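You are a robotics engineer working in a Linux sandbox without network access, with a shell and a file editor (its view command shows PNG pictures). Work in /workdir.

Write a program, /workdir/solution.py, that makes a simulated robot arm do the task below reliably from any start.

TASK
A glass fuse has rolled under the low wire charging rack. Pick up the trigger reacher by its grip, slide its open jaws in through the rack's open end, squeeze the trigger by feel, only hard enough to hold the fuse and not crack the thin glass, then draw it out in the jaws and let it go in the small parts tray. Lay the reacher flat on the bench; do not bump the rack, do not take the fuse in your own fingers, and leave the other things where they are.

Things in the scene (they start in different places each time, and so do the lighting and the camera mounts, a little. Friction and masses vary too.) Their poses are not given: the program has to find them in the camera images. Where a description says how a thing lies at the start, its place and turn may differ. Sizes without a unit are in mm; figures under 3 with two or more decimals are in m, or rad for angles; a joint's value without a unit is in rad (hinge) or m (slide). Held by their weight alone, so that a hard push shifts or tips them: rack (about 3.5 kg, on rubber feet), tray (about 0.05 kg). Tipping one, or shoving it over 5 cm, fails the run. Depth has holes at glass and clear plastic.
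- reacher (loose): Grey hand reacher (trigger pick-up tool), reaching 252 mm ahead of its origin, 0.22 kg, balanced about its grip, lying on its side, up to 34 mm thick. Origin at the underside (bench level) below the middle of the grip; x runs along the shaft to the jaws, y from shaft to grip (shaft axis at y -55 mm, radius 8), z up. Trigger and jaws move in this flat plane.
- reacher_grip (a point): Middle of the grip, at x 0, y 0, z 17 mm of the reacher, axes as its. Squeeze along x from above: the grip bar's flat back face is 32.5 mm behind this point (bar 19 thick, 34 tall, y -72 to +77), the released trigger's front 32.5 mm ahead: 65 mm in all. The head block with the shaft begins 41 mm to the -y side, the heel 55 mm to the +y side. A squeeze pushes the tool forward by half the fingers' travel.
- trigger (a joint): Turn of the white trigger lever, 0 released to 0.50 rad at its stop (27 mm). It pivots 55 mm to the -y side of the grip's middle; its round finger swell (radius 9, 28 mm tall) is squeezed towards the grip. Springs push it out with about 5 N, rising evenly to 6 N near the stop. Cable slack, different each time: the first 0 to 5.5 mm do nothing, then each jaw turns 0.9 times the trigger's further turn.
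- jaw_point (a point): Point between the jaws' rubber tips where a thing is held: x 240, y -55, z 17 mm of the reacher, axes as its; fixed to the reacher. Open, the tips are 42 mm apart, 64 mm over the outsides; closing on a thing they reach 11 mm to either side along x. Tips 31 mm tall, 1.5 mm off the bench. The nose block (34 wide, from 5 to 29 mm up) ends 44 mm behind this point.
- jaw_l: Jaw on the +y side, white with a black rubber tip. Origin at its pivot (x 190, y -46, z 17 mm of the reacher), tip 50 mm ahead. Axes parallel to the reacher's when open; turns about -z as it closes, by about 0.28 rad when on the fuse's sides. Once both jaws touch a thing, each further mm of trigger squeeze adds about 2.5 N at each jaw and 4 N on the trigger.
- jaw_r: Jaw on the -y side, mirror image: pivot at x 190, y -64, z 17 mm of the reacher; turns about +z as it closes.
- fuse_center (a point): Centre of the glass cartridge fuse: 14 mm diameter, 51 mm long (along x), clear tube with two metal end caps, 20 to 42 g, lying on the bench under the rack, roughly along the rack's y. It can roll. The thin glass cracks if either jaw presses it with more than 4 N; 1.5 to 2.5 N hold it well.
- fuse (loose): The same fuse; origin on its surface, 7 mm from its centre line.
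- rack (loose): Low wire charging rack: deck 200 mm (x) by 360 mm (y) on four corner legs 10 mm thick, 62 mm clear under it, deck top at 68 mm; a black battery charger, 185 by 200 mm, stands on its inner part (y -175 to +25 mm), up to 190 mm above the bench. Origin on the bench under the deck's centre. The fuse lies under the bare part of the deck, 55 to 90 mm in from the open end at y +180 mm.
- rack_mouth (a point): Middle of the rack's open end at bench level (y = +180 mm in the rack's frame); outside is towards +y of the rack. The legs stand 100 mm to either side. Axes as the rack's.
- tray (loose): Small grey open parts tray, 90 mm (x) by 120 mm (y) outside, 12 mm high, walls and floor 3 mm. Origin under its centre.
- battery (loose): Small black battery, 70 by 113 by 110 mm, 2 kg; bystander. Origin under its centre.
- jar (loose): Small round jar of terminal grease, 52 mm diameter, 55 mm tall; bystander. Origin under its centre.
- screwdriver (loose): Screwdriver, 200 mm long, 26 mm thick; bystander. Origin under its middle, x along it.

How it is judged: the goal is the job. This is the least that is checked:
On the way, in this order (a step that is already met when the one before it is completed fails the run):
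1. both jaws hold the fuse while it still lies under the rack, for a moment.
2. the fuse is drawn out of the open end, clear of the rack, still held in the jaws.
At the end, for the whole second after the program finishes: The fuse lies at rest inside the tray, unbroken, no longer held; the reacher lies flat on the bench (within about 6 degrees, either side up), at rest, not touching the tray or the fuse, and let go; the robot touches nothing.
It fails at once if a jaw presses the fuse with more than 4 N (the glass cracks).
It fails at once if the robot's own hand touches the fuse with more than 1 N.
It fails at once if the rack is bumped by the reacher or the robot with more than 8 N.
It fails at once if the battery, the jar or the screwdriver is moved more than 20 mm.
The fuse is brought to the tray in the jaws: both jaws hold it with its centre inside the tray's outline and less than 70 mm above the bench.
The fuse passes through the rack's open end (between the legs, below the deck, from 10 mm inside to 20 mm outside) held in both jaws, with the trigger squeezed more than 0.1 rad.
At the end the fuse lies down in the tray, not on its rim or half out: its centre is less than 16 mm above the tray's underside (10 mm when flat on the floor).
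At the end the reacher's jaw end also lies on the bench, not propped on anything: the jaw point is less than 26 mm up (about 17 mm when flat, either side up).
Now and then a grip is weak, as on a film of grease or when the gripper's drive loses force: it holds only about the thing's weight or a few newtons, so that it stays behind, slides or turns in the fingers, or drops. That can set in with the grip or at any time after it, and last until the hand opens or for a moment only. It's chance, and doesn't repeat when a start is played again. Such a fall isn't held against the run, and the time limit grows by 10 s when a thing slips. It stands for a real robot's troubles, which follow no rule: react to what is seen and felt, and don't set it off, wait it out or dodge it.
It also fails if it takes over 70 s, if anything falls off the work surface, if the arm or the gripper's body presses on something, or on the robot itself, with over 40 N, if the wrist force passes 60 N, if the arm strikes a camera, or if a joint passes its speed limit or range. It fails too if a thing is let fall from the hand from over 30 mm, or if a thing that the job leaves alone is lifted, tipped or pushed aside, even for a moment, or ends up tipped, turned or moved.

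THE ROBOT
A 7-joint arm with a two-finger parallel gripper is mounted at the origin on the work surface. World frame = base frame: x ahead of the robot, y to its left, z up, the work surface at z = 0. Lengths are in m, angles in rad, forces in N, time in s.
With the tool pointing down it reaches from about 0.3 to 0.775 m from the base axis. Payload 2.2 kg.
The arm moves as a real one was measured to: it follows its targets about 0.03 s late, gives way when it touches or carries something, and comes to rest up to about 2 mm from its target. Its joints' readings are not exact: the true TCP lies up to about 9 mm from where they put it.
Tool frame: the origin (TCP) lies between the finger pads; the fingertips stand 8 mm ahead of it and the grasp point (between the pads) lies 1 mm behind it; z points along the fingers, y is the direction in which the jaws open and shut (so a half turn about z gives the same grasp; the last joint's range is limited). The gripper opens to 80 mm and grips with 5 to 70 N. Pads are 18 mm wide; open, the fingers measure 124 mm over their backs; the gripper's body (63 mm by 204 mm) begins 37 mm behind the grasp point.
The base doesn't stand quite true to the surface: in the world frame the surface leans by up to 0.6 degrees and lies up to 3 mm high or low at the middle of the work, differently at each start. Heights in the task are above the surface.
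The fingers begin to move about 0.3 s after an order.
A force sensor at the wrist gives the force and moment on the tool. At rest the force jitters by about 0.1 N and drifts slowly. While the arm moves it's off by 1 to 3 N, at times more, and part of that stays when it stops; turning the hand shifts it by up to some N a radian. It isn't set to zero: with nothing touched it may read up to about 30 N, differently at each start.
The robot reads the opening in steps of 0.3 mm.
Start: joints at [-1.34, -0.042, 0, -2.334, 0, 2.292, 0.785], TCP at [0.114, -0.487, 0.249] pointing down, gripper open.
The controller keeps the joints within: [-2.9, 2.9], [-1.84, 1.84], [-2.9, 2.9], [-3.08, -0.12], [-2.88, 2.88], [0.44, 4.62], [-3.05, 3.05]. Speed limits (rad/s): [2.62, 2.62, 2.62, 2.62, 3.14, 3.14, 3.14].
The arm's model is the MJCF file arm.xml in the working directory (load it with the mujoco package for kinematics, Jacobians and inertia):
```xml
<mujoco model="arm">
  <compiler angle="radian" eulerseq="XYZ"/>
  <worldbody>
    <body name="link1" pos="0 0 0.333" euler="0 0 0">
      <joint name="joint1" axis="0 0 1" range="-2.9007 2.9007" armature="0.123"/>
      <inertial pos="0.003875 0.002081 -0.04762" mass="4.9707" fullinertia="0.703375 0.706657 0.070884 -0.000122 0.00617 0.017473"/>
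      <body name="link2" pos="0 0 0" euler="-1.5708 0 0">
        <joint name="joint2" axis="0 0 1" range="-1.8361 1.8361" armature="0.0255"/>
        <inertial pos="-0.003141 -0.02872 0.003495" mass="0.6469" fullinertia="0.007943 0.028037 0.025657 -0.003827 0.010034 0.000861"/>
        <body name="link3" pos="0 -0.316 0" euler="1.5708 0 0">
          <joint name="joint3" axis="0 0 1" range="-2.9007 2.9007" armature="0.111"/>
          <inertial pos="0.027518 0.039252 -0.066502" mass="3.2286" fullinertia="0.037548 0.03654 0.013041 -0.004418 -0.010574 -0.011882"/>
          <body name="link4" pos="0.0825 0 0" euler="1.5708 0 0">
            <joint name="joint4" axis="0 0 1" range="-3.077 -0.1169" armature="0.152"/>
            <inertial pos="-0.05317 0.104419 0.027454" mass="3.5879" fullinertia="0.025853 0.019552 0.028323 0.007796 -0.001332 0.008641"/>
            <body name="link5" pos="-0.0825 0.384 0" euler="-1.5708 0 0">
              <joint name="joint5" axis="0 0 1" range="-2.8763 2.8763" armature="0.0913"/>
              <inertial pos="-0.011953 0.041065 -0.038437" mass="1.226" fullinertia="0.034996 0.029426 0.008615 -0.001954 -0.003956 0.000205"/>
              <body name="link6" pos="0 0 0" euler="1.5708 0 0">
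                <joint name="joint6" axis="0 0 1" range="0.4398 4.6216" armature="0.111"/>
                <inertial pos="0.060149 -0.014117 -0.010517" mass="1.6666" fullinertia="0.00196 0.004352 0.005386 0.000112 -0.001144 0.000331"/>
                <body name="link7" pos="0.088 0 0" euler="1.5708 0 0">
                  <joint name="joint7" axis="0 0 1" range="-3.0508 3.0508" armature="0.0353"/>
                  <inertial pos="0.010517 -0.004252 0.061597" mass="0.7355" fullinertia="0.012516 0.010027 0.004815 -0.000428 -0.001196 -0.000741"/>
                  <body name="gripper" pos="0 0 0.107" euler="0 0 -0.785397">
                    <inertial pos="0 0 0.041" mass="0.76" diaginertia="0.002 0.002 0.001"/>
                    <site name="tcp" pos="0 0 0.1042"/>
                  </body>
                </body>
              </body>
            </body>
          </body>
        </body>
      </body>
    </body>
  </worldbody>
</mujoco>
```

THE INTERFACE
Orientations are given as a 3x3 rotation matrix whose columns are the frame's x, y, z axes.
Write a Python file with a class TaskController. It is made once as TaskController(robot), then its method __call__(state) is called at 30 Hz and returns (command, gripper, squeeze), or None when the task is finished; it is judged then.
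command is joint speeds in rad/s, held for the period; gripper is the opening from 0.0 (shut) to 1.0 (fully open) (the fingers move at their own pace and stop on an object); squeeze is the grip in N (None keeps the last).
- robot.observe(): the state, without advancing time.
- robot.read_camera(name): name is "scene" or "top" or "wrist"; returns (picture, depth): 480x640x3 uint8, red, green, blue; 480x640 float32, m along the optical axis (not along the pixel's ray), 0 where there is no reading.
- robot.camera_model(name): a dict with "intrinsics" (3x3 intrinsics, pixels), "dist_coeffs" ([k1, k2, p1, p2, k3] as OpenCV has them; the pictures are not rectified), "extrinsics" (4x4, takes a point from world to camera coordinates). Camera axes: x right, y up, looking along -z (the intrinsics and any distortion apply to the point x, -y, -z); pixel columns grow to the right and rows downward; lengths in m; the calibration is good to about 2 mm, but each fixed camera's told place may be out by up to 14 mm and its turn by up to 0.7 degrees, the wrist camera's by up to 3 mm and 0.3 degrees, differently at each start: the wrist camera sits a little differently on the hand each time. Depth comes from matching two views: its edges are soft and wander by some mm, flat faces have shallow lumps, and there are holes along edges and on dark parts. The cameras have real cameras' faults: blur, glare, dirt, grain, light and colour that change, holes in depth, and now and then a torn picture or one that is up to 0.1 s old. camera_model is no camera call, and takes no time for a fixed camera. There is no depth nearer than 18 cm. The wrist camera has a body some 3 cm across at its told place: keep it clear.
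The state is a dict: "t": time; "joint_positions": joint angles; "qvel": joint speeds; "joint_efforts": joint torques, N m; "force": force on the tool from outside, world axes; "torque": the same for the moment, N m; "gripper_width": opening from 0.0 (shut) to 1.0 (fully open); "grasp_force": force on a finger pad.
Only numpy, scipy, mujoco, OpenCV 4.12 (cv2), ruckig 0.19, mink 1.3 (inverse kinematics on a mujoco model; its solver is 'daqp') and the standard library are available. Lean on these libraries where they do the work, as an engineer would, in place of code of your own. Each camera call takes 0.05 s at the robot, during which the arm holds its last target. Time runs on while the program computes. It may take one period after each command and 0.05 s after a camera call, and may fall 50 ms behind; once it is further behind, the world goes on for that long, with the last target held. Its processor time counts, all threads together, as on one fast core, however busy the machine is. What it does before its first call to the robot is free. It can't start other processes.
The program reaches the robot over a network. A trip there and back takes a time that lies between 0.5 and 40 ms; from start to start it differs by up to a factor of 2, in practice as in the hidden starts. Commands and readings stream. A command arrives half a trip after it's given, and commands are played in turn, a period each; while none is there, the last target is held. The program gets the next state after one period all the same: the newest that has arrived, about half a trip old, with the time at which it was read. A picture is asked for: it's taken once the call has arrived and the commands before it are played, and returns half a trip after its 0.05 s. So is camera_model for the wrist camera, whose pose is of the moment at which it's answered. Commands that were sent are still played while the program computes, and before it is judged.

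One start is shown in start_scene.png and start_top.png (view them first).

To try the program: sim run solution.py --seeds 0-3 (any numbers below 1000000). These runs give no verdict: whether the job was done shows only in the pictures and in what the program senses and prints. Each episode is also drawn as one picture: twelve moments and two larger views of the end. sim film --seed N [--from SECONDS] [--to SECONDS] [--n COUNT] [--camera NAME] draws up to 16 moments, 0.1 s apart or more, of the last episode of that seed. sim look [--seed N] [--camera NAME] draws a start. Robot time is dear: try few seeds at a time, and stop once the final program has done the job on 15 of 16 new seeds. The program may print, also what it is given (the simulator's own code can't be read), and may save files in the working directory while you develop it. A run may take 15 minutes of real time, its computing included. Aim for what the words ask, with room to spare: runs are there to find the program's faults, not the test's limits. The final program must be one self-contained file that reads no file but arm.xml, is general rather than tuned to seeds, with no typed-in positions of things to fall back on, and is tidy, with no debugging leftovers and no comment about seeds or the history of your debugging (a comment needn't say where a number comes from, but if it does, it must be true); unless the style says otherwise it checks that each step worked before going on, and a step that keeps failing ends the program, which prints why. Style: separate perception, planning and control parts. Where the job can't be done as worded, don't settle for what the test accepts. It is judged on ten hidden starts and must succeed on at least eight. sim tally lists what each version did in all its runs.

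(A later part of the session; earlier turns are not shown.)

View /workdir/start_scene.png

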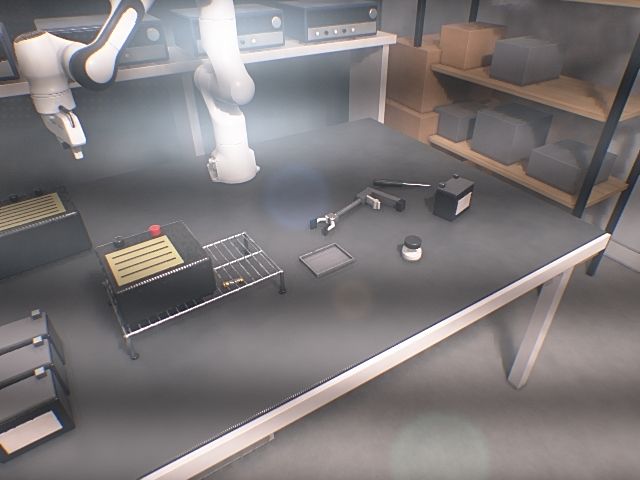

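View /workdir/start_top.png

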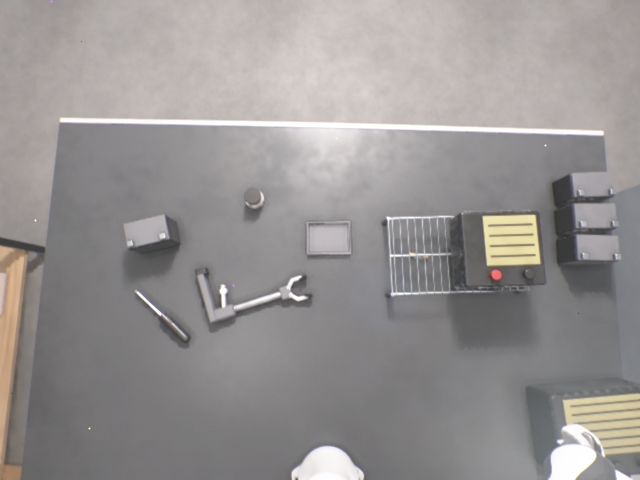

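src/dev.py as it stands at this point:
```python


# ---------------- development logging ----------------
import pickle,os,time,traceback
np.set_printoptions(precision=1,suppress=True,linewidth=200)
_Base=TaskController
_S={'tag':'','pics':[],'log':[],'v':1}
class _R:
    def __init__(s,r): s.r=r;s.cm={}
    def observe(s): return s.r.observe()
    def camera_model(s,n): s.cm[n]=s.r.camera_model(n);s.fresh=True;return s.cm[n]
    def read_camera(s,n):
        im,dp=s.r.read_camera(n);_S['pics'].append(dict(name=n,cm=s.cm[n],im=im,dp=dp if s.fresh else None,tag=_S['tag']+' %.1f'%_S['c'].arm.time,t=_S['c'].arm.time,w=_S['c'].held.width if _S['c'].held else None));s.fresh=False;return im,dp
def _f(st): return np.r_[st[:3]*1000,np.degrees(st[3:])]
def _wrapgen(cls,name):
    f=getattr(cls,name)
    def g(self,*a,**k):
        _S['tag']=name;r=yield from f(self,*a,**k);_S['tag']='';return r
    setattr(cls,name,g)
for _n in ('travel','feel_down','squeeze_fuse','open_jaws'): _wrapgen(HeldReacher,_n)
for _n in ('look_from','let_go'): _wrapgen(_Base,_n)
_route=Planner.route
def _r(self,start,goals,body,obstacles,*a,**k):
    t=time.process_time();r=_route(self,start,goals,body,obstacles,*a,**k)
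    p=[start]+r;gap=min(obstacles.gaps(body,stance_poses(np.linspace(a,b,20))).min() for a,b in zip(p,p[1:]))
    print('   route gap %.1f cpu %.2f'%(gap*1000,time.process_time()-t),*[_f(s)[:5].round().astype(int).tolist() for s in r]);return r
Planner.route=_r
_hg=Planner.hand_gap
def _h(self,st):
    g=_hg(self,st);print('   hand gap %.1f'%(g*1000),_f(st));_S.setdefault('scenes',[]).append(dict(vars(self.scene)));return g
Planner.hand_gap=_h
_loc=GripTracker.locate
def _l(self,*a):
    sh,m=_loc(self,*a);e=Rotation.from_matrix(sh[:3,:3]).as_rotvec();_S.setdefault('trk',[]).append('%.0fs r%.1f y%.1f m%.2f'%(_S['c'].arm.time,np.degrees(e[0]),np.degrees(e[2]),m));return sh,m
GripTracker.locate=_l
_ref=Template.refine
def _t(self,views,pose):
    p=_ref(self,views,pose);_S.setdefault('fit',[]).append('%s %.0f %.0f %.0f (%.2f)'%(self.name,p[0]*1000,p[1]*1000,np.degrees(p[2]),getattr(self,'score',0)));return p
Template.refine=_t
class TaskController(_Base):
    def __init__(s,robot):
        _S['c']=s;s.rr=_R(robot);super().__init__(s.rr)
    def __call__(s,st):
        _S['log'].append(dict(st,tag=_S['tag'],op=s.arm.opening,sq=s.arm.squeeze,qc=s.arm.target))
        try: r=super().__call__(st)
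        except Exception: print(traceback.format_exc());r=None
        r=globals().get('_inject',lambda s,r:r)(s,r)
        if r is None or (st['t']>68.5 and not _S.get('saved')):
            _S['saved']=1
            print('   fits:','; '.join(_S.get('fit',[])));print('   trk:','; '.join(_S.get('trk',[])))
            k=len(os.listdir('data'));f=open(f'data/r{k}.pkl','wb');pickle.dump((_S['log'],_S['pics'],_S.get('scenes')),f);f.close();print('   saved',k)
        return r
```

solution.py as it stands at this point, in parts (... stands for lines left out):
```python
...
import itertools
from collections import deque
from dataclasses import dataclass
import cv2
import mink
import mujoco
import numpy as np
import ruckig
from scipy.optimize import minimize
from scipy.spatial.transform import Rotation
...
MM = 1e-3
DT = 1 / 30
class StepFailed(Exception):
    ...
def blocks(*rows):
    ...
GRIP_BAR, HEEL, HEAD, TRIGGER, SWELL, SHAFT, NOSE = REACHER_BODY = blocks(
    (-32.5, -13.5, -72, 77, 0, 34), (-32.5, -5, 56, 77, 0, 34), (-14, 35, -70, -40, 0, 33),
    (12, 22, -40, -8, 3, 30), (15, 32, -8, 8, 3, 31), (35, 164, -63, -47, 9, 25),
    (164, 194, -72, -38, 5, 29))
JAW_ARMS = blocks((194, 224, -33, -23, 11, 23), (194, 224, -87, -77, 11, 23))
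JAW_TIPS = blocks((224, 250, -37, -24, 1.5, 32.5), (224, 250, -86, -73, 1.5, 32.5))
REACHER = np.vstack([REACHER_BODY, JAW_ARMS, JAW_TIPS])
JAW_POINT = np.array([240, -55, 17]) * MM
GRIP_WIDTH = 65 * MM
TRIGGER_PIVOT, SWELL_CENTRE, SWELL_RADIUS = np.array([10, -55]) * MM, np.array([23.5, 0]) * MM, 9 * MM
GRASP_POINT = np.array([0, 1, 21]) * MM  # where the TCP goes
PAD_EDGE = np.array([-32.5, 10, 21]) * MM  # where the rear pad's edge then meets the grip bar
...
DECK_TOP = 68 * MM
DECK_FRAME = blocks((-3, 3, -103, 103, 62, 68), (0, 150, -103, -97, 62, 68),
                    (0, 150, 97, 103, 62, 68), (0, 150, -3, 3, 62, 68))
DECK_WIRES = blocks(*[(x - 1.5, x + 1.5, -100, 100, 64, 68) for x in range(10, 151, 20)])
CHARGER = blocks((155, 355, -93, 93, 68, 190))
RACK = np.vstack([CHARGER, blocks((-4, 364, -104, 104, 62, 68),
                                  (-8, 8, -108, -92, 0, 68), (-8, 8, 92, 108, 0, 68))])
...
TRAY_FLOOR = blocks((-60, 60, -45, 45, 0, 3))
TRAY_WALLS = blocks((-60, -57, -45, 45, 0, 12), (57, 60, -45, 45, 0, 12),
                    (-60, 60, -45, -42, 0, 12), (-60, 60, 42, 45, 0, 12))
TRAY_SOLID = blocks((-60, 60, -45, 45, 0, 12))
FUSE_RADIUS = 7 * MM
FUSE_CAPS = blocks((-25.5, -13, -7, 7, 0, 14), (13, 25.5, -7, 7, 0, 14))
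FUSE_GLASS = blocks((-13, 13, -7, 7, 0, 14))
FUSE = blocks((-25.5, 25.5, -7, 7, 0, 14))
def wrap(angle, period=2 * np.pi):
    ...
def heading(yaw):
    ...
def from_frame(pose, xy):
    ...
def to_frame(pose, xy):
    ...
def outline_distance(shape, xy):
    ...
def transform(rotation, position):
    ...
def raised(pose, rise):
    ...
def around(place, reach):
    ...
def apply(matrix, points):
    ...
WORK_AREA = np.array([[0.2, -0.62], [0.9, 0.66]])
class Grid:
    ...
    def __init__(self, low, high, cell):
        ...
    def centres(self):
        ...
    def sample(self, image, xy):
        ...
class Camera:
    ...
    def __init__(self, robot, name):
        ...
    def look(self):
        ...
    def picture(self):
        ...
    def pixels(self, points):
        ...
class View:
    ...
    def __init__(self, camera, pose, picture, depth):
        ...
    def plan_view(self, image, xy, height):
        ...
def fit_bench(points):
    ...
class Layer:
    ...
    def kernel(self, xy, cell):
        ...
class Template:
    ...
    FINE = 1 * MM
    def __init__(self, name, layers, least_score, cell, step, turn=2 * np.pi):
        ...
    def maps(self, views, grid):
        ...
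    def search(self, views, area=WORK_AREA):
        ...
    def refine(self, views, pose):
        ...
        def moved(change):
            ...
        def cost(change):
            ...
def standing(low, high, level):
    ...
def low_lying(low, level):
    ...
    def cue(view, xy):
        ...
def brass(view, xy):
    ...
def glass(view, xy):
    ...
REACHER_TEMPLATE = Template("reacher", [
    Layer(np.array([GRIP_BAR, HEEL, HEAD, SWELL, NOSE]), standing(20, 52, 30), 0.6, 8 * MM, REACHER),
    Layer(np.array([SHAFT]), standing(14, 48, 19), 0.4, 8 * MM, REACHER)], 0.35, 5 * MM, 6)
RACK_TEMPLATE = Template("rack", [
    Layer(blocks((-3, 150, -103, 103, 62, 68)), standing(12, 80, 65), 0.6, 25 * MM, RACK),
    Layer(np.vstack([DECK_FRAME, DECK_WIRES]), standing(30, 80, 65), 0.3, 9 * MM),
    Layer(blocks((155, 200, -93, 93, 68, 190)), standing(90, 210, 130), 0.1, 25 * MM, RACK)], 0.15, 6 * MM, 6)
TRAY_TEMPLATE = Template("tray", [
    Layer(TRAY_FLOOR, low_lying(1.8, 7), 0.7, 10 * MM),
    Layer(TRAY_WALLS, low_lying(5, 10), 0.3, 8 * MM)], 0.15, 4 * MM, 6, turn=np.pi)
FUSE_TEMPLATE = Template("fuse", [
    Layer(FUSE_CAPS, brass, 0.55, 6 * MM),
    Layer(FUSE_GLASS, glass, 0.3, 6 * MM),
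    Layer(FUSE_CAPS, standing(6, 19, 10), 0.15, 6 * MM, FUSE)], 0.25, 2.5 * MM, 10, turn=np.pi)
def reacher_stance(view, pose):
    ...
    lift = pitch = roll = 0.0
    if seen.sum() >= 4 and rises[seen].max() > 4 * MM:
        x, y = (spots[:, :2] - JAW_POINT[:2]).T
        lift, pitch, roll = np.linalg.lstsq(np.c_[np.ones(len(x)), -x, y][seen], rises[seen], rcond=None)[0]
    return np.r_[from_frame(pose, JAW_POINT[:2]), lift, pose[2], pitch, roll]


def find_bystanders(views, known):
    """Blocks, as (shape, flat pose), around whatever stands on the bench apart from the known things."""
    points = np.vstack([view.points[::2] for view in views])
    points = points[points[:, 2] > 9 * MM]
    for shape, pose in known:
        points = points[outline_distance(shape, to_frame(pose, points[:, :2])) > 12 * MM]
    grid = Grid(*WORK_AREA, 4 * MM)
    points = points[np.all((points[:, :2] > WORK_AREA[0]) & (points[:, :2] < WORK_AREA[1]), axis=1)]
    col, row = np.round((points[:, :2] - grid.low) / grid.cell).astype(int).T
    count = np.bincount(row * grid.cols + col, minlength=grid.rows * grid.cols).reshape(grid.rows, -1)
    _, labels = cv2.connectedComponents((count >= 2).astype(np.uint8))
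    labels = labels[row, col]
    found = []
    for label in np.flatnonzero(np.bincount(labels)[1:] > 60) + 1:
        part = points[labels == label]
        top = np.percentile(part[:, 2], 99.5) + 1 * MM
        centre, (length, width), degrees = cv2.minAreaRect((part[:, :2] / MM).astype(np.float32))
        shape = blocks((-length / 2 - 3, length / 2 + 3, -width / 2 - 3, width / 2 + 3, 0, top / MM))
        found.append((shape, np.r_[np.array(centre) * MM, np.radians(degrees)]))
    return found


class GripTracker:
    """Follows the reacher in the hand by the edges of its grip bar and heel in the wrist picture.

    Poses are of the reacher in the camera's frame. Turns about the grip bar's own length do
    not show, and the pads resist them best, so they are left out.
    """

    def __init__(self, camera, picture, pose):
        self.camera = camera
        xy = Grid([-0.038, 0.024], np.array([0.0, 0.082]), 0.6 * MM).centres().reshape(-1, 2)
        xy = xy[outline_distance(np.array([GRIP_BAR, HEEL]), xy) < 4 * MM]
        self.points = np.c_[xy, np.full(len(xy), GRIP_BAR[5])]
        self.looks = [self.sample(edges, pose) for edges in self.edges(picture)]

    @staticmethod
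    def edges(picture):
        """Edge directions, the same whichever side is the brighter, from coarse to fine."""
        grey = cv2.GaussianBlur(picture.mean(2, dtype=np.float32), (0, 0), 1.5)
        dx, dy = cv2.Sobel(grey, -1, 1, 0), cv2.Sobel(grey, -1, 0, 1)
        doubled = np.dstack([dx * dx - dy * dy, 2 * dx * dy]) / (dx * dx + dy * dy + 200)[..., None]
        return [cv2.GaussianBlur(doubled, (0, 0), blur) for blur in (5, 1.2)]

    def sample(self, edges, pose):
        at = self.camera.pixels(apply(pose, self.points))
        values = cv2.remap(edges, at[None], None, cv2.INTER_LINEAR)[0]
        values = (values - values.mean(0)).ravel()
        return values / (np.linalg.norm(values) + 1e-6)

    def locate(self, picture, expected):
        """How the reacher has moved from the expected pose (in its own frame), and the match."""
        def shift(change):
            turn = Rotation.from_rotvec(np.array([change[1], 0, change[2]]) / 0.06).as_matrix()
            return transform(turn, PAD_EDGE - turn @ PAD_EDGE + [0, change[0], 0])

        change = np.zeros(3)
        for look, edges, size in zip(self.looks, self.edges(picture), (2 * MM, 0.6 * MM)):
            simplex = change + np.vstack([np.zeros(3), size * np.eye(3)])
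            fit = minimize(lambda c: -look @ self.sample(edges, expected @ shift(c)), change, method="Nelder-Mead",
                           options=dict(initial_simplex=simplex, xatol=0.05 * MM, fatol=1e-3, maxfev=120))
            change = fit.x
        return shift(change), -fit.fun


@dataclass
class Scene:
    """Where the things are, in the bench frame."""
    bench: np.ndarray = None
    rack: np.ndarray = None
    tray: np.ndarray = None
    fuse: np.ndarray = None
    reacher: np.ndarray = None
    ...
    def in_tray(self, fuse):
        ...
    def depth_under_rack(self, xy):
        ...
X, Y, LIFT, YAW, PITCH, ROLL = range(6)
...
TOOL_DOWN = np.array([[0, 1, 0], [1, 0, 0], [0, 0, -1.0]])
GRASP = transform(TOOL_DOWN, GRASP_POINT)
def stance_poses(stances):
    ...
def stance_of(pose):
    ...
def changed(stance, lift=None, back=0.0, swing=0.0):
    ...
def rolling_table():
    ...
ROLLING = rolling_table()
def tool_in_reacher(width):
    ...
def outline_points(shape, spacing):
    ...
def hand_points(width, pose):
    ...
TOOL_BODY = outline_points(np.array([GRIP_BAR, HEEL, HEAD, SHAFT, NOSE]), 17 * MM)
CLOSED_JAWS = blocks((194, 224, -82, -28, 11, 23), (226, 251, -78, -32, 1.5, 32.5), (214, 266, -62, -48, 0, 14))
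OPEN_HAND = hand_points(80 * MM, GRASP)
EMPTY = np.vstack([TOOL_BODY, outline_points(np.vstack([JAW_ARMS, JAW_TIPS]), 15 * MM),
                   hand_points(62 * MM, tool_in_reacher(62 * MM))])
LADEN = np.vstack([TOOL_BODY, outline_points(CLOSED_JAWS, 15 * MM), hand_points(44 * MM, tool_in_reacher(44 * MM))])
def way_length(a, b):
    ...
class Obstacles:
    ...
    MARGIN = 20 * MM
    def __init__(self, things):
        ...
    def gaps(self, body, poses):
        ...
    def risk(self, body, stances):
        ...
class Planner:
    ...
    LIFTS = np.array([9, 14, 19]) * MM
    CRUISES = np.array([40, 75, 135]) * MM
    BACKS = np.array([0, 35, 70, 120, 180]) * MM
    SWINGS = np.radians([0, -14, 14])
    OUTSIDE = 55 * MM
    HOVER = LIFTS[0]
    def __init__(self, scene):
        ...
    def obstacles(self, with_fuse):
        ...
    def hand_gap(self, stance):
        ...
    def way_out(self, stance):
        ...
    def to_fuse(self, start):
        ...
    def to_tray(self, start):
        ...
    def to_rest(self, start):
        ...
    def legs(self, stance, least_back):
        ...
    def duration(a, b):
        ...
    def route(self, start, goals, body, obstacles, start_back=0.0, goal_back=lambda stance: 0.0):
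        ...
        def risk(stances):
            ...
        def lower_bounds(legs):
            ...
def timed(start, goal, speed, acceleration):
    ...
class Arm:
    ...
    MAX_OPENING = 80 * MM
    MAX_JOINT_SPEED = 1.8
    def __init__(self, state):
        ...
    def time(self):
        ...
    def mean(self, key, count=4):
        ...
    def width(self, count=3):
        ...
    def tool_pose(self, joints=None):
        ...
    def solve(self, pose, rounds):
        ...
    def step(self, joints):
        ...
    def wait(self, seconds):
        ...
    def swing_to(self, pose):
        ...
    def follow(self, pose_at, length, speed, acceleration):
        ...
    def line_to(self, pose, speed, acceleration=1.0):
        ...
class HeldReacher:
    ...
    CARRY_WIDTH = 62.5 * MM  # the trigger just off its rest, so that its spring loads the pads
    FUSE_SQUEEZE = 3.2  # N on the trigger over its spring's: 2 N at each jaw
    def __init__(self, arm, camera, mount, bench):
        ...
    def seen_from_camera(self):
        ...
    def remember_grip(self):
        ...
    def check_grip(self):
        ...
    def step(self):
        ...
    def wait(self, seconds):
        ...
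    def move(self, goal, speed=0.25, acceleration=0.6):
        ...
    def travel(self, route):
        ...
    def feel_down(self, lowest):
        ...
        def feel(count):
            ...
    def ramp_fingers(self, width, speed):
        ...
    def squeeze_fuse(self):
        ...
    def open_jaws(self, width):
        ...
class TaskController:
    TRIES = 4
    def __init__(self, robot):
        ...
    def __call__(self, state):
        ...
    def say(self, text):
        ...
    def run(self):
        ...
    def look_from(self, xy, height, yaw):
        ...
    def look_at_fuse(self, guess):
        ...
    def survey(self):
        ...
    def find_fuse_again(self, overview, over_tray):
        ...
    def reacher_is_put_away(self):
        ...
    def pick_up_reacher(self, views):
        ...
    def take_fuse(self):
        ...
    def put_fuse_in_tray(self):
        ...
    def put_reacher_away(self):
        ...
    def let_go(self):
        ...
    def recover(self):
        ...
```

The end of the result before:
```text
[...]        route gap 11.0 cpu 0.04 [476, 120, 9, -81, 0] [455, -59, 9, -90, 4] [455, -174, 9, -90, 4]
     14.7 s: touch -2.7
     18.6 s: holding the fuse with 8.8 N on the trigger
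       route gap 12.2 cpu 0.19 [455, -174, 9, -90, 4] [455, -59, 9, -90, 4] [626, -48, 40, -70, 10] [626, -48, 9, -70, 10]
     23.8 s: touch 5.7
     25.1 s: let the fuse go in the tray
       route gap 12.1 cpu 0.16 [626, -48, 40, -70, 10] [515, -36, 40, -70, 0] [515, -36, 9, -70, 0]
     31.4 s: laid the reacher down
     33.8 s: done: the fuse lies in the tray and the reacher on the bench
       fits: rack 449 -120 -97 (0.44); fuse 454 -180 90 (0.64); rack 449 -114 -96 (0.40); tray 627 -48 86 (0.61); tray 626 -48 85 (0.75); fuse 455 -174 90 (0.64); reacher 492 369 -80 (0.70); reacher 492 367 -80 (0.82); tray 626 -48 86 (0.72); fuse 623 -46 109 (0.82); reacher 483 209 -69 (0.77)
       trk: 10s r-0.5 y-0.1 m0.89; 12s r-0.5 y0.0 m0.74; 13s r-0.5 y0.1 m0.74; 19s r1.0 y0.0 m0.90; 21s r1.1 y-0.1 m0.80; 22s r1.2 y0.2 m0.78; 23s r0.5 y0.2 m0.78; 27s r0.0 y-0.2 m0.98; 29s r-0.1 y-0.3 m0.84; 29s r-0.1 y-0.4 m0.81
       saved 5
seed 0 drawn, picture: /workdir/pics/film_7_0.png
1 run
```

```bash
cd /workdir; python pl.py data/r5.pkl 8 32
```

View /workdir/pics/v.png

View /workdir/pics/film_7_0.png

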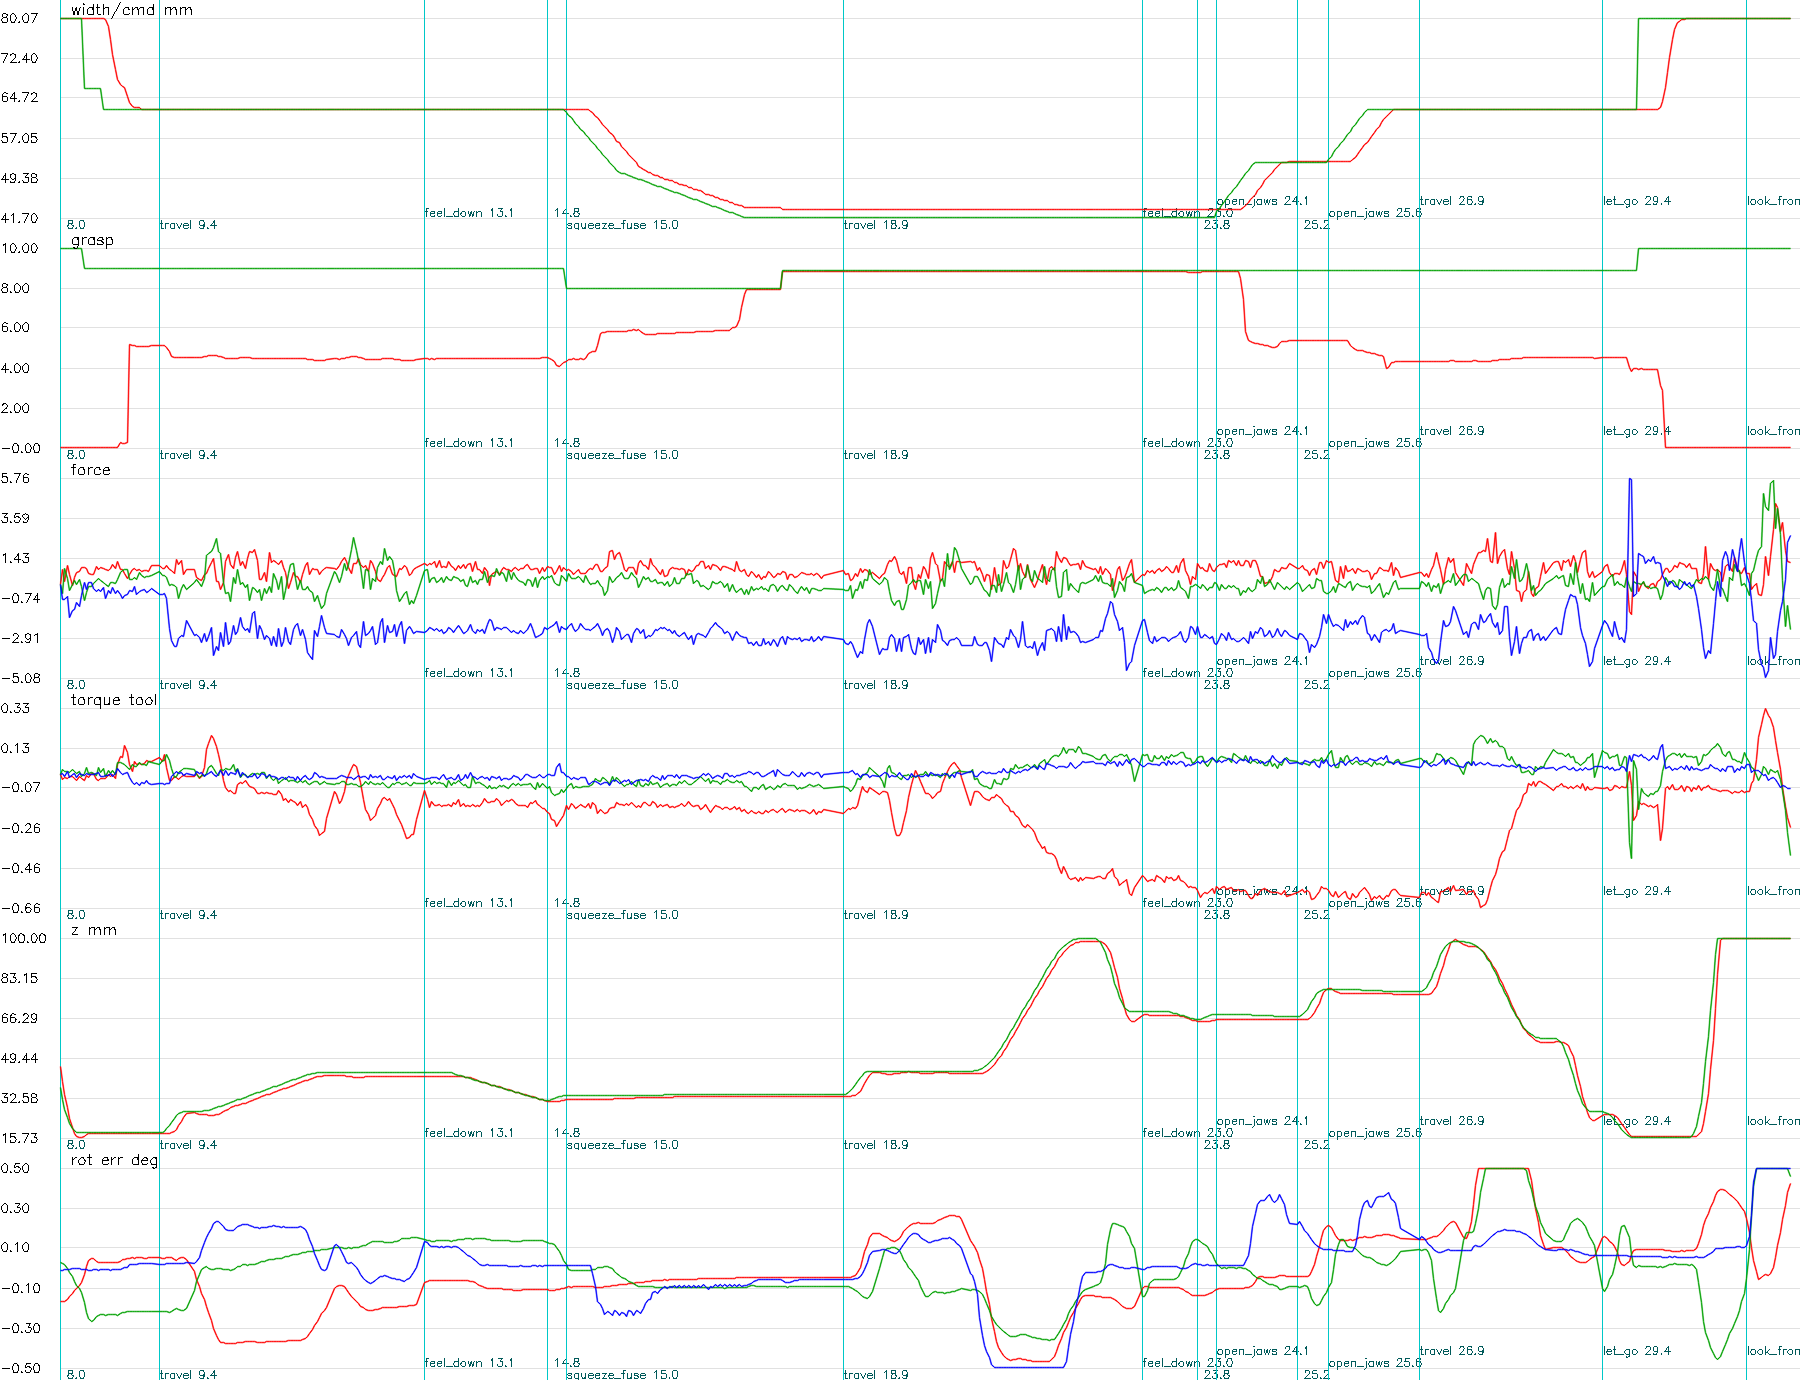

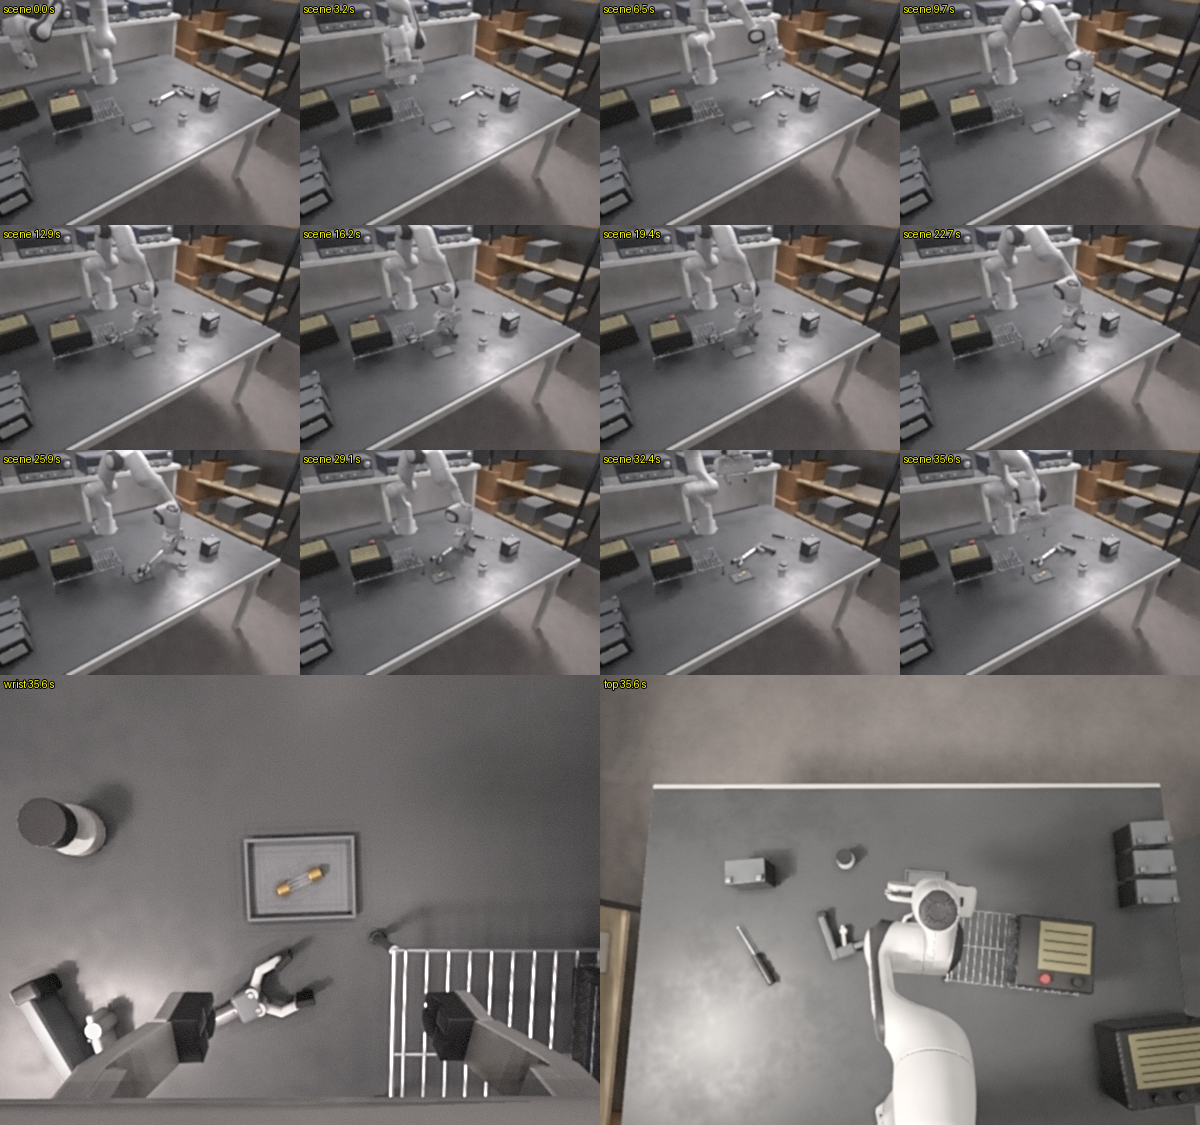

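```bash
cd /workdir; for s in 6 14 29 28; do sim run dev.py --seeds $s; done
```

```text
seed 6: ran (37.18 s, 1.66 s of it while the program computed)
  peaks (forces smoothed over 0.04 s; joint_speed as a share of its limit): {'wrist_N': 6.18, 'joint_speed': 0.64}
  printed:
       hand gap 21.7 [ 446.3 -134.     0.  -101.1    0.     0. ]
      9.2 s: holding the reacher
       route gap 10.5 cpu 0.07 [442, -134, 9, -102, 0] [474, 16, 9, -116, 0] [537, 49, 9, -112, 4] [516, -108, 9, -98, 4]
     15.6 s: touch 0.0
     18.9 s: holding the fuse with 8.8 N on the trigger
       route gap 12.2 cpu 0.19 [516, -108, 9, -98, 4] [537, 49, 9, -112, 4] [701, -31, 40, -68, 10] [701, -31, 9, -68, 10]
     24.6 s: touch 6.3
     25.9 s: let the fuse go in the tray
       route gap 12.1 cpu 0.26 [701, -31, 40, -68, 10] [617, 42, 40, -43, 0] [617, 42, 9, -43, 0]
     33.0 s: laid the reacher down
     35.5 s: done: the fuse lies in the tray and the reacher on the bench
       fits: rack 499 -43 -92 (0.50); fuse 516 -113 82 (0.57); rack 499 -39 -92 (0.43); tray 700 -31 94 (0.63); tray 701 -31 94 (0.77); fuse 516 -108 82 (0.62); reacher 548 89 -102 (0.71); reacher 546 91 -101 (0.77); tray 701 -31 94 (0.75); fuse 698 -30 112 (0.80); reacher 476 243 -42 (0.78)
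       trk: 10s r-0.3 y-0.1 m0.74; 11s r-0.2 y-0.1 m0.71; 12s r0.0 y-0.1 m0.66; 14s r-0.5 y-0.0 m0.69; 20s r0.6 y-0.0 m0.79; 21s r0.9 y-0.0 m0.71; 23s r2.1 y0.3 m0.58; 24s r0.4 y0.2 m0.65; 28s r0.1 y-0.2 m0.80; 30s r-0.0 y-0.0 m0.68; 31s r-0.2 y-0.1 m0.62
       saved 6
seed 6 drawn, picture: /workdir/pics/film_8_6.png
1 run
seed 14: ran (36.36 s, 4.5 s of it while the program computed)
  peaks (forces smoothed over 0.04 s; joint_speed as a share of its limit): {'wrist_N': 4.56, 'joint_speed': 0.59}
  printed:
       hand gap -19.7 [ 484.7   82.9    0.  -110.4    0.     0. ]
      6.9 s: failed: there is no room for the hand at the grip
       hand gap -20.6 [ 484.8   82.8    0.  -110.3    0.     0. ]
     14.4 s: failed: there is no room for the hand at the grip
       hand gap -20.1 [ 484.5   83.     0.  -110.5    0.     0. ]
     21.9 s: failed: there is no room for the hand at the grip
       hand gap -21.2 [ 484.7   83.     0.  -110.4    0.     0. ]
     29.4 s: failed: there is no room for the hand at the grip
     34.7 s: giving up: the steps keep failing
       fits: rack 503 -88 -85 (0.49); fuse 515 -159 101 (0.58); rack 502 -83 -85 (0.41); tray 610 -191 90 (0.35); tray 610 -188 90 (0.47); fuse 514 -153 103 (0.68); reacher 620 287 -111 (0.76); reacher 620 289 -110 (0.82); tray 610 -188 90 (0.47); fuse 515 -159 100 (0.57); fuse 514 -153 103 (0.69); reacher 620 287 -111 (0.76); reacher 620 289 -110 (0.82); tray 610 -188 90 (0.46); fuse 515 -159 101 (0.57); fuse 514 -154 103 (0.69); reacher 621 288 -111 (0.74); reacher 620 289 -110 (0.82); tray 610 -188 90 (0.47); fuse 515 -159 101 (0.57); fuse 514 -153 103 (0.67); reacher 620 287 -111 (0.76); reacher 620 289 -110 (0.82); tray 610 -187 90 (0.47); fuse 515 -159 101 (0.58); fuse 514 -153 103 (0.68); reacher 621 287 -111 (0.75)
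       trk: 
       saved 7
seed 14 drawn, picture: /workdir/pics/film_9_14.png
1 run
seed 29: ran (35.59 s, 4.53 s of it while the program computed)
  peaks (forces smoothed over 0.04 s; joint_speed as a share of its limit): {'wrist_N': 5.13, 'joint_speed': 0.59}
  printed:
       hand gap -22.5 [564.2  52.    0.  -82.2   0.    0. ]
      6.9 s: failed: there is no room for the hand at the grip
       hand gap -22.4 [564.7  52.1   0.  -82.1   0.    0. ]
     14.1 s: failed: there is no room for the hand at the grip
       hand gap -22.7 [564.4  51.9   0.  -82.2   0.    0. ]
     21.4 s: failed: there is no room for the hand at the grip
       hand gap -22.2 [564.6  52.    0.  -82.1   0.    0. ]
     28.7 s: failed: there is no room for the hand at the grip
     33.9 s: giving up: the steps keep failing
       fits: rack 436 -201 -94 (0.43); fuse 412 -290 86 (0.39); rack 435 -192 -93 (0.37); tray 615 -218 86 (0.33); tray 615 -212 86 (0.77); fuse 416 -281 83 (0.67); reacher 586 296 -82 (0.70); reacher 586 297 -82 (0.82); tray 615 -212 86 (0.76); fuse 412 -290 86 (0.38); fuse 416 -281 83 (0.65); reacher 587 295 -83 (0.73); reacher 586 297 -82 (0.81); tray 615 -213 86 (0.77); fuse 412 -291 85 (0.37); fuse 416 -281 83 (0.66); reacher 586 296 -83 (0.71); reacher 586 297 -82 (0.81); tray 615 -213 86 (0.77); fuse 412 -291 85 (0.37); fuse 416 -281 83 (0.64); reacher 586 295 -83 (0.72); reacher 586 297 -82 (0.81); tray 615 -213 86 (0.77); fuse 413 -291 85 (0.38); fuse 416 -281 83 (0.64); reacher 586 296 -83 (0.73)
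       trk: 
       saved 8
seed 29 drawn, picture: /workdir/pics/film_10_29.png
1 run
seed 28: ran (36.98 s, 1.66 s of it while the program computed)
  peaks (forces smoothed over 0.04 s; joint_speed as a share of its limit): {'wrist_N': 5.41, 'joint_speed': 0.65}
  printed:
       hand gap 22.0 [639.1  17.2   0.  -72.1   0.    0. ]
      9.2 s: holding the reacher
       route gap 11.0 cpu 0.06 [635, 16, 9, -73, 0] [462, 40, 9, -81, 4] [513, -275, 9, -81, 4]
     15.5 s: touch -2.7
     19.8 s: holding the fuse with 8.8 N on the trigger
       route gap 14.9 cpu 0.11 [513, -275, 9, -81, 4] [491, -138, 9, -81, 4] [491, -138, 40, -81, 4] [587, -105, 40, -81, 10] [587, -105, 9, -81, 10]
     25.0 s: touch 6.3
     26.3 s: let the fuse go in the tray
       route gap 12.1 cpu 0.27 [587, -105, 40, -81, 10] [489, -121, 40, -81, 0] [489, -121, 9, -81, 0]
     32.8 s: laid the reacher down
     35.2 s: done: the fuse lies in the tray and the reacher on the bench
       fits: rack 540 -205 -97 (0.49); fuse 514 -283 100 (0.44); rack 539 -199 -97 (0.39); tray 589 -91 88 (0.63); tray 588 -90 87 (0.77); fuse 513 -275 99 (0.52); reacher 619 258 -72 (0.76); reacher 618 262 -72 (0.81); tray 588 -90 87 (0.75); fuse 586 -103 98 (0.74); reacher 506 122 -80 (0.79)
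       trk: 10s r-0.2 y-0.1 m0.98; 11s r0.1 y-0.1 m0.92; 14s r0.1 y-0.0 m0.86; 20s r0.9 y0.1 m0.89; 22s r1.3 y0.0 m0.83; 22s r1.4 y-0.1 m0.83; 24s r1.5 y-0.1 m0.83; 24s r0.4 y-0.1 m0.78; 29s r0.0 y-0.1 m0.98; 30s r0.1 y-0.1 m0.95; 31s r-0.4 y-0.1 m0.95
       saved 9
seed 28 drawn, picture: /workdir/pics/film_11_28.png
1 run
```

```bash
cd /workdir; cat > sc.py <<'E'
import pickle,sys
from solution import *
def drawscene(sc,extra=()):
    im=np.full((800,1100,3),255,np.uint8)
    px=lambda xy:np.c_[(0.6-xy[:,1])*1000,(0.95-xy[:,0])*1000].astype(np.int32)
    def d(shape,pose,c):
        for b in shape: cv2.polylines(im,[px(from_frame(pose,b[[0,2,1,2,1,3,0,3]].reshape(4,2)))],True,c,1,cv2.LINE_AA)
    st=sc['reacher'];T=stance_poses(st)[0]
    d(REACHER,np.r_[T[:2,3],st[3]],(0,0,0));d(RACK,sc['rack'],(0,0,0));d(TRAY_WALLS,sc['tray'],(0,120,0));d(FUSE,sc['fuse'],(0,150,255))
    for s,p in sc['bystanders']: d(s,p,(255,0,0));cv2.putText(im,'%d'%(s[0,5]*1000),px(p[None,:2])[0].tolist(),0,.5,(255,0,0))
    for q in px(apply(T,OPEN_HAND)): cv2.circle(im,q.tolist(),1,(0,0,255))
    return im[100:700,:950]
if __name__=='__main__':
    rows=[]
    for k in sys.argv[1:]:
        L,P,S=pickle.load(open(f'data/r{k}.pkl','rb'));rows.append(np.hstack([drawscene(S[0]),cv2.resize(P[3]['im'][...,::-1],(800,600))]))
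    cv2.imwrite('pics/v.png',np.vstack(rows))
E
python sc.py 7 8
```

View /workdir/pics/v.png

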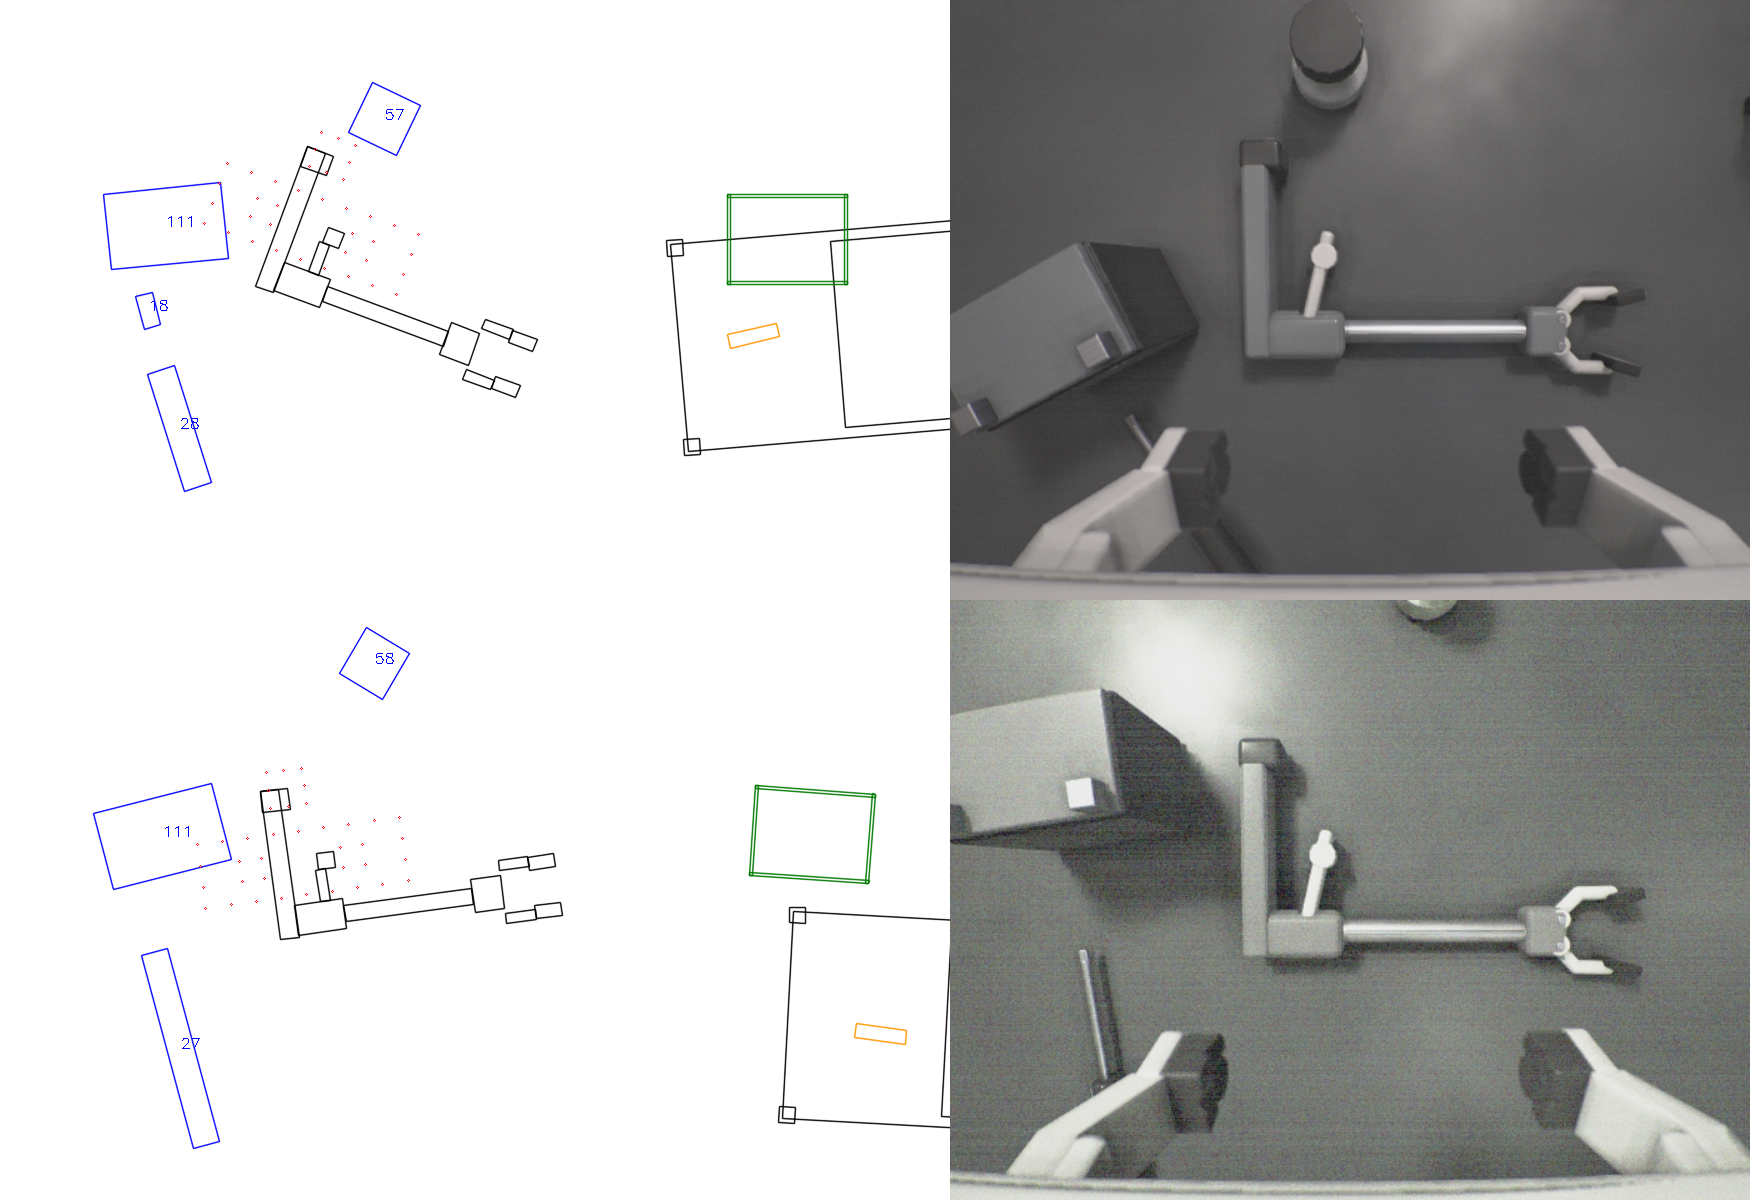

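```bash
cd /workdir; cat > tr2.py <<'E'
import pickle,sys
from solution import *
np.set_printoptions(precision=2,suppress=True,linewidth=220)
class FR:
    def camera_model(s,n): return s.o['cm']
mount=np.array([[-0.0002,0.9375,0.3481,0.0762],[1.,0.0002,0.0001,-0.0058],[0.,0.3481,-0.9375,-0.085],[0,0,0,1]])
for k in sys.argv[1:]:
    L,P,S=pickle.load(open(f'data/r{k}.pkl','rb'));r=FR();r.o=P[0];cam=Camera(r,'wrist')
    H=[p for p in P if p['dp'] is None];C=lambda w:np.linalg.inv(mount)@np.linalg.inv(tool_in_reacher(w or .0625))
    if not H: continue
    tk=GripTracker(cam,H[0]['im'],C(None));o=[]
    for p in H[1:]:
        if p['tag'].startswith(('squeeze','open')):
            D,m=tk.locate(p['im'],C(p['w']));e=np.degrees(Rotation.from_matrix(D[:3,:3]).as_rotvec());o.append('w%.1f r%.1f y%.1f s%.1f m%.2f'%(p['w']*1e3,e[0],e[2],(apply(D,PAD_EDGE)-PAD_EDGE)[1]*1e3,m))
    print(k,' | '.join(o))
    tags=[l['tag'] for l in L]
    for i in range(1,len(L)):
        if tags[i]=='feel_down' and tags[i-1]!='feel_down':
            j=i
            while j<len(L) and tags[j]=='feel_down': j+=1
            g=np.array([l['grasp_force'] for l in L[i+9:j+3]]);m=np.array([l['torque'][0] for l in L[i+6:j+3]])
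            print('    g',(100*(g-g[:3].mean())).round().astype(int).tolist());print('    m',(1000*(np.convolve(m,np.ones(4)/4,'valid')-m[:6].mean())).round().astype(int).tolist())
E
python tr2.py 5 6 9
```

```text
5 w43.4 r-1.3 y-2.5 s0.6 m0.63 | w52.1 r-1.6 y-1.3 s0.2 m0.62 | w62.3 r-0.9 y0.3 s-0.1 m0.72
    g [0, 0, 0, 0, 0, 1, 0, 0, 0, 0, 0, 1, 0, 0, 0, 0, 0, 0, 0, 0, 0, 0, 0, 0, 0, 0, 0, 0, 0, 0, 0, 0, 0, 0, 0, 0, 0, 0, 0, 1, 6, 8, 7, 4, -2]
    m [0, 0, 0, 3, 4, 10, 10, 9, 7, 0, 0, -2, -2, -2, -2, 1, 11, 14, 19, 20, 17, 21, 23, 19, 16, 14, 13, 20, 25, 22, 18, 10, 3, 1, -3, 1, 3, 9, 13, 9, 4, -6, -17, -27, -42]
    g [0, 0, 0, 0, 0, 0, 0, 0, 0, -1, -1, -2, -2, -2, -2, -1, -1]
    m [-2, -2, -4, -2, 3, 1, 7, 5, 5, -1, -17, -26, -38, -44, -48, -60, -64]
6 w46.3 r-1.8 y-2.1 s0.3 m0.55 | w55.0 r-0.2 y-0.6 s0.3 m0.52 | w62.3 r-0.0 y0.1 s0.2 m0.61
    g [0, 0, 0, 0, 0, 0, 1, 0, 0, 0, 0, 0, 0, 0, 0, 0, 0, 0, 0, 0, 0, 0, 0, 0, 0, 0, 0, 0, 0, 0, 0, 9, 21, 24, 21, 12]
    m [1, 1, 0, -7, -5, -10, -3, 1, 0, 4, -3, -4, -4, -7, -5, -9, -10, -9, -7, -9, -11, -13, -17, -17, -14, -10, -7, -6, -8, -15, -15, -21, -22, -34, -51, -68]
    g [0, 0, 0, 0, 0, 0, 0, -1, -1, -1, -2, -2, -2, -2, -2]
    m [0, 1, 1, 0, -1, -1, -1, -3, -6, -12, -29, -42, -54, -69, -70]
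9 w41.5 r-1.8 y-1.5 s-0.1 m0.66 | w50.2 r-1.1 y-0.7 s-0.1 m0.72 | w62.4 r-0.0 y0.0 s0.1 m0.88
    g [0, 0, 0, 0, 0, 0, 0, 0, -1, 0, -1, 0, 0, 0, 0, 0, 0, 0, 0, 0, 0, 0, 0, 0, 0, 0, 0, 0, 0, 0, 0, 0, 0, 0, 0, 0, 0, 0, 0, 1, 10, 13, 16, 15, 12]
    m [-3, -1, -1, 1, 6, 1, -2, 2, -2, 4, 7, 8, 7, 7, 7, 5, 8, 5, 8, 13, 17, 20, 22, 19, 20, 24, 20, 18, 11, 11, 11, 11, 17, 16, 16, 13, 7, 1, -2, 1, 1, -3, -6, -16, -24]
    g [0, 0, 0, 0, 0, 0, -1, -1, -2, -3, -4, -4, -5, -5, -4]
    m [0, -2, 0, 4, 0, 5, 1, -5, -9, -22, -37, -53, -62, -75, -84]
```

```bash
cd /workdir; cat > tr3.py <<'E'
exec(open('tr2.py').read().split("for k in sys")[0])
for k in sys.argv[1:]:
    L,P,S=pickle.load(open(f'data/r{k}.pkl','rb'));r=FR();r.o=P[0];cam=Camera(r,'wrist')
    H=[p for p in P if p['dp'] is None];C=lambda w:np.linalg.inv(mount)@np.linalg.inv(tool_in_reacher(w or .0625))
    tk=GripTracker(cam,H[0]['im'],C(None));sq=[p for p in H if p['tag'].startswith('sq')][0]
    def t(name,p,rv,tr=(0,0,0)):
        R=Rotation.from_rotvec(np.radians(rv)).as_matrix();D,m=tk.locate(p['im'],C(p['w'])@transform(R,PAD_EDGE-R@PAD_EDGE+np.array(tr)*MM))
        e=np.degrees(Rotation.from_matrix(D[:3,:3]).as_rotvec());print('  %s r%.1f y%.1f s%.1f m%.2f'%(name,e[0],e[2],(apply(D,PAD_EDGE)-PAD_EDGE)[1]*1e3,m),end=' |')
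    t('sq-5.5',sq,[0,0,-5.5]);t('z9',H[2],[0,0,0],[0,0,9]);t('z4',H[2],[0,0,0],[0,0,4]);t('r15',H[2],[15,0,0]);t('y8',H[2],[0,0,0],[0,8,0]);t('pitch5',H[2],[0,5,0]);t('none',dict(P[1],w=None),[0,0,0]);print()
E
python tr3.py 5 6 9
```

```text
  sq-5.5 r-1.4 y3.0 s0.6 m0.64 |  z9 r-9.4 y-0.0 s-1.1 m0.65 |  z4 r-4.6 y-0.1 s-0.7 m0.71 |  r15 r-15.4 y-0.0 s-0.1 m0.74 |  y8 r-0.4 y-0.0 s-8.0 m0.74 |  pitch5 r0.8 y1.1 s-0.1 m0.71 |  none r-21.5 y17.8 s-11.0 m0.33 |
  sq-5.5 r-1.6 y3.4 s0.4 m0.55 |  z9 r-10.4 y-0.3 s-1.3 m0.62 |  z4 r-4.7 y-0.2 s-0.8 m0.68 |  r15 r-15.3 y-0.2 s-0.0 m0.71 |  y8 r-0.3 y-0.2 s-8.0 m0.71 |  pitch5 r1.0 y1.0 s-0.0 m0.68 |  none r-48.3 y16.6 s3.9 m0.29 |
  sq-5.5 r-1.7 y4.1 s-0.1 m0.66 |  z9 r-10.4 y-0.3 s-1.3 m0.81 |  z4 r-4.7 y-0.2 s-0.7 m0.89 |  r15 r-15.0 y-0.2 s0.1 m0.92 |  y8 r0.0 y-0.2 s-7.9 m0.92 |  pitch5 r1.2 y1.1 s0.1 m0.86 |  none r-60.5 y-29.7 s32.5 m0.17 |
```

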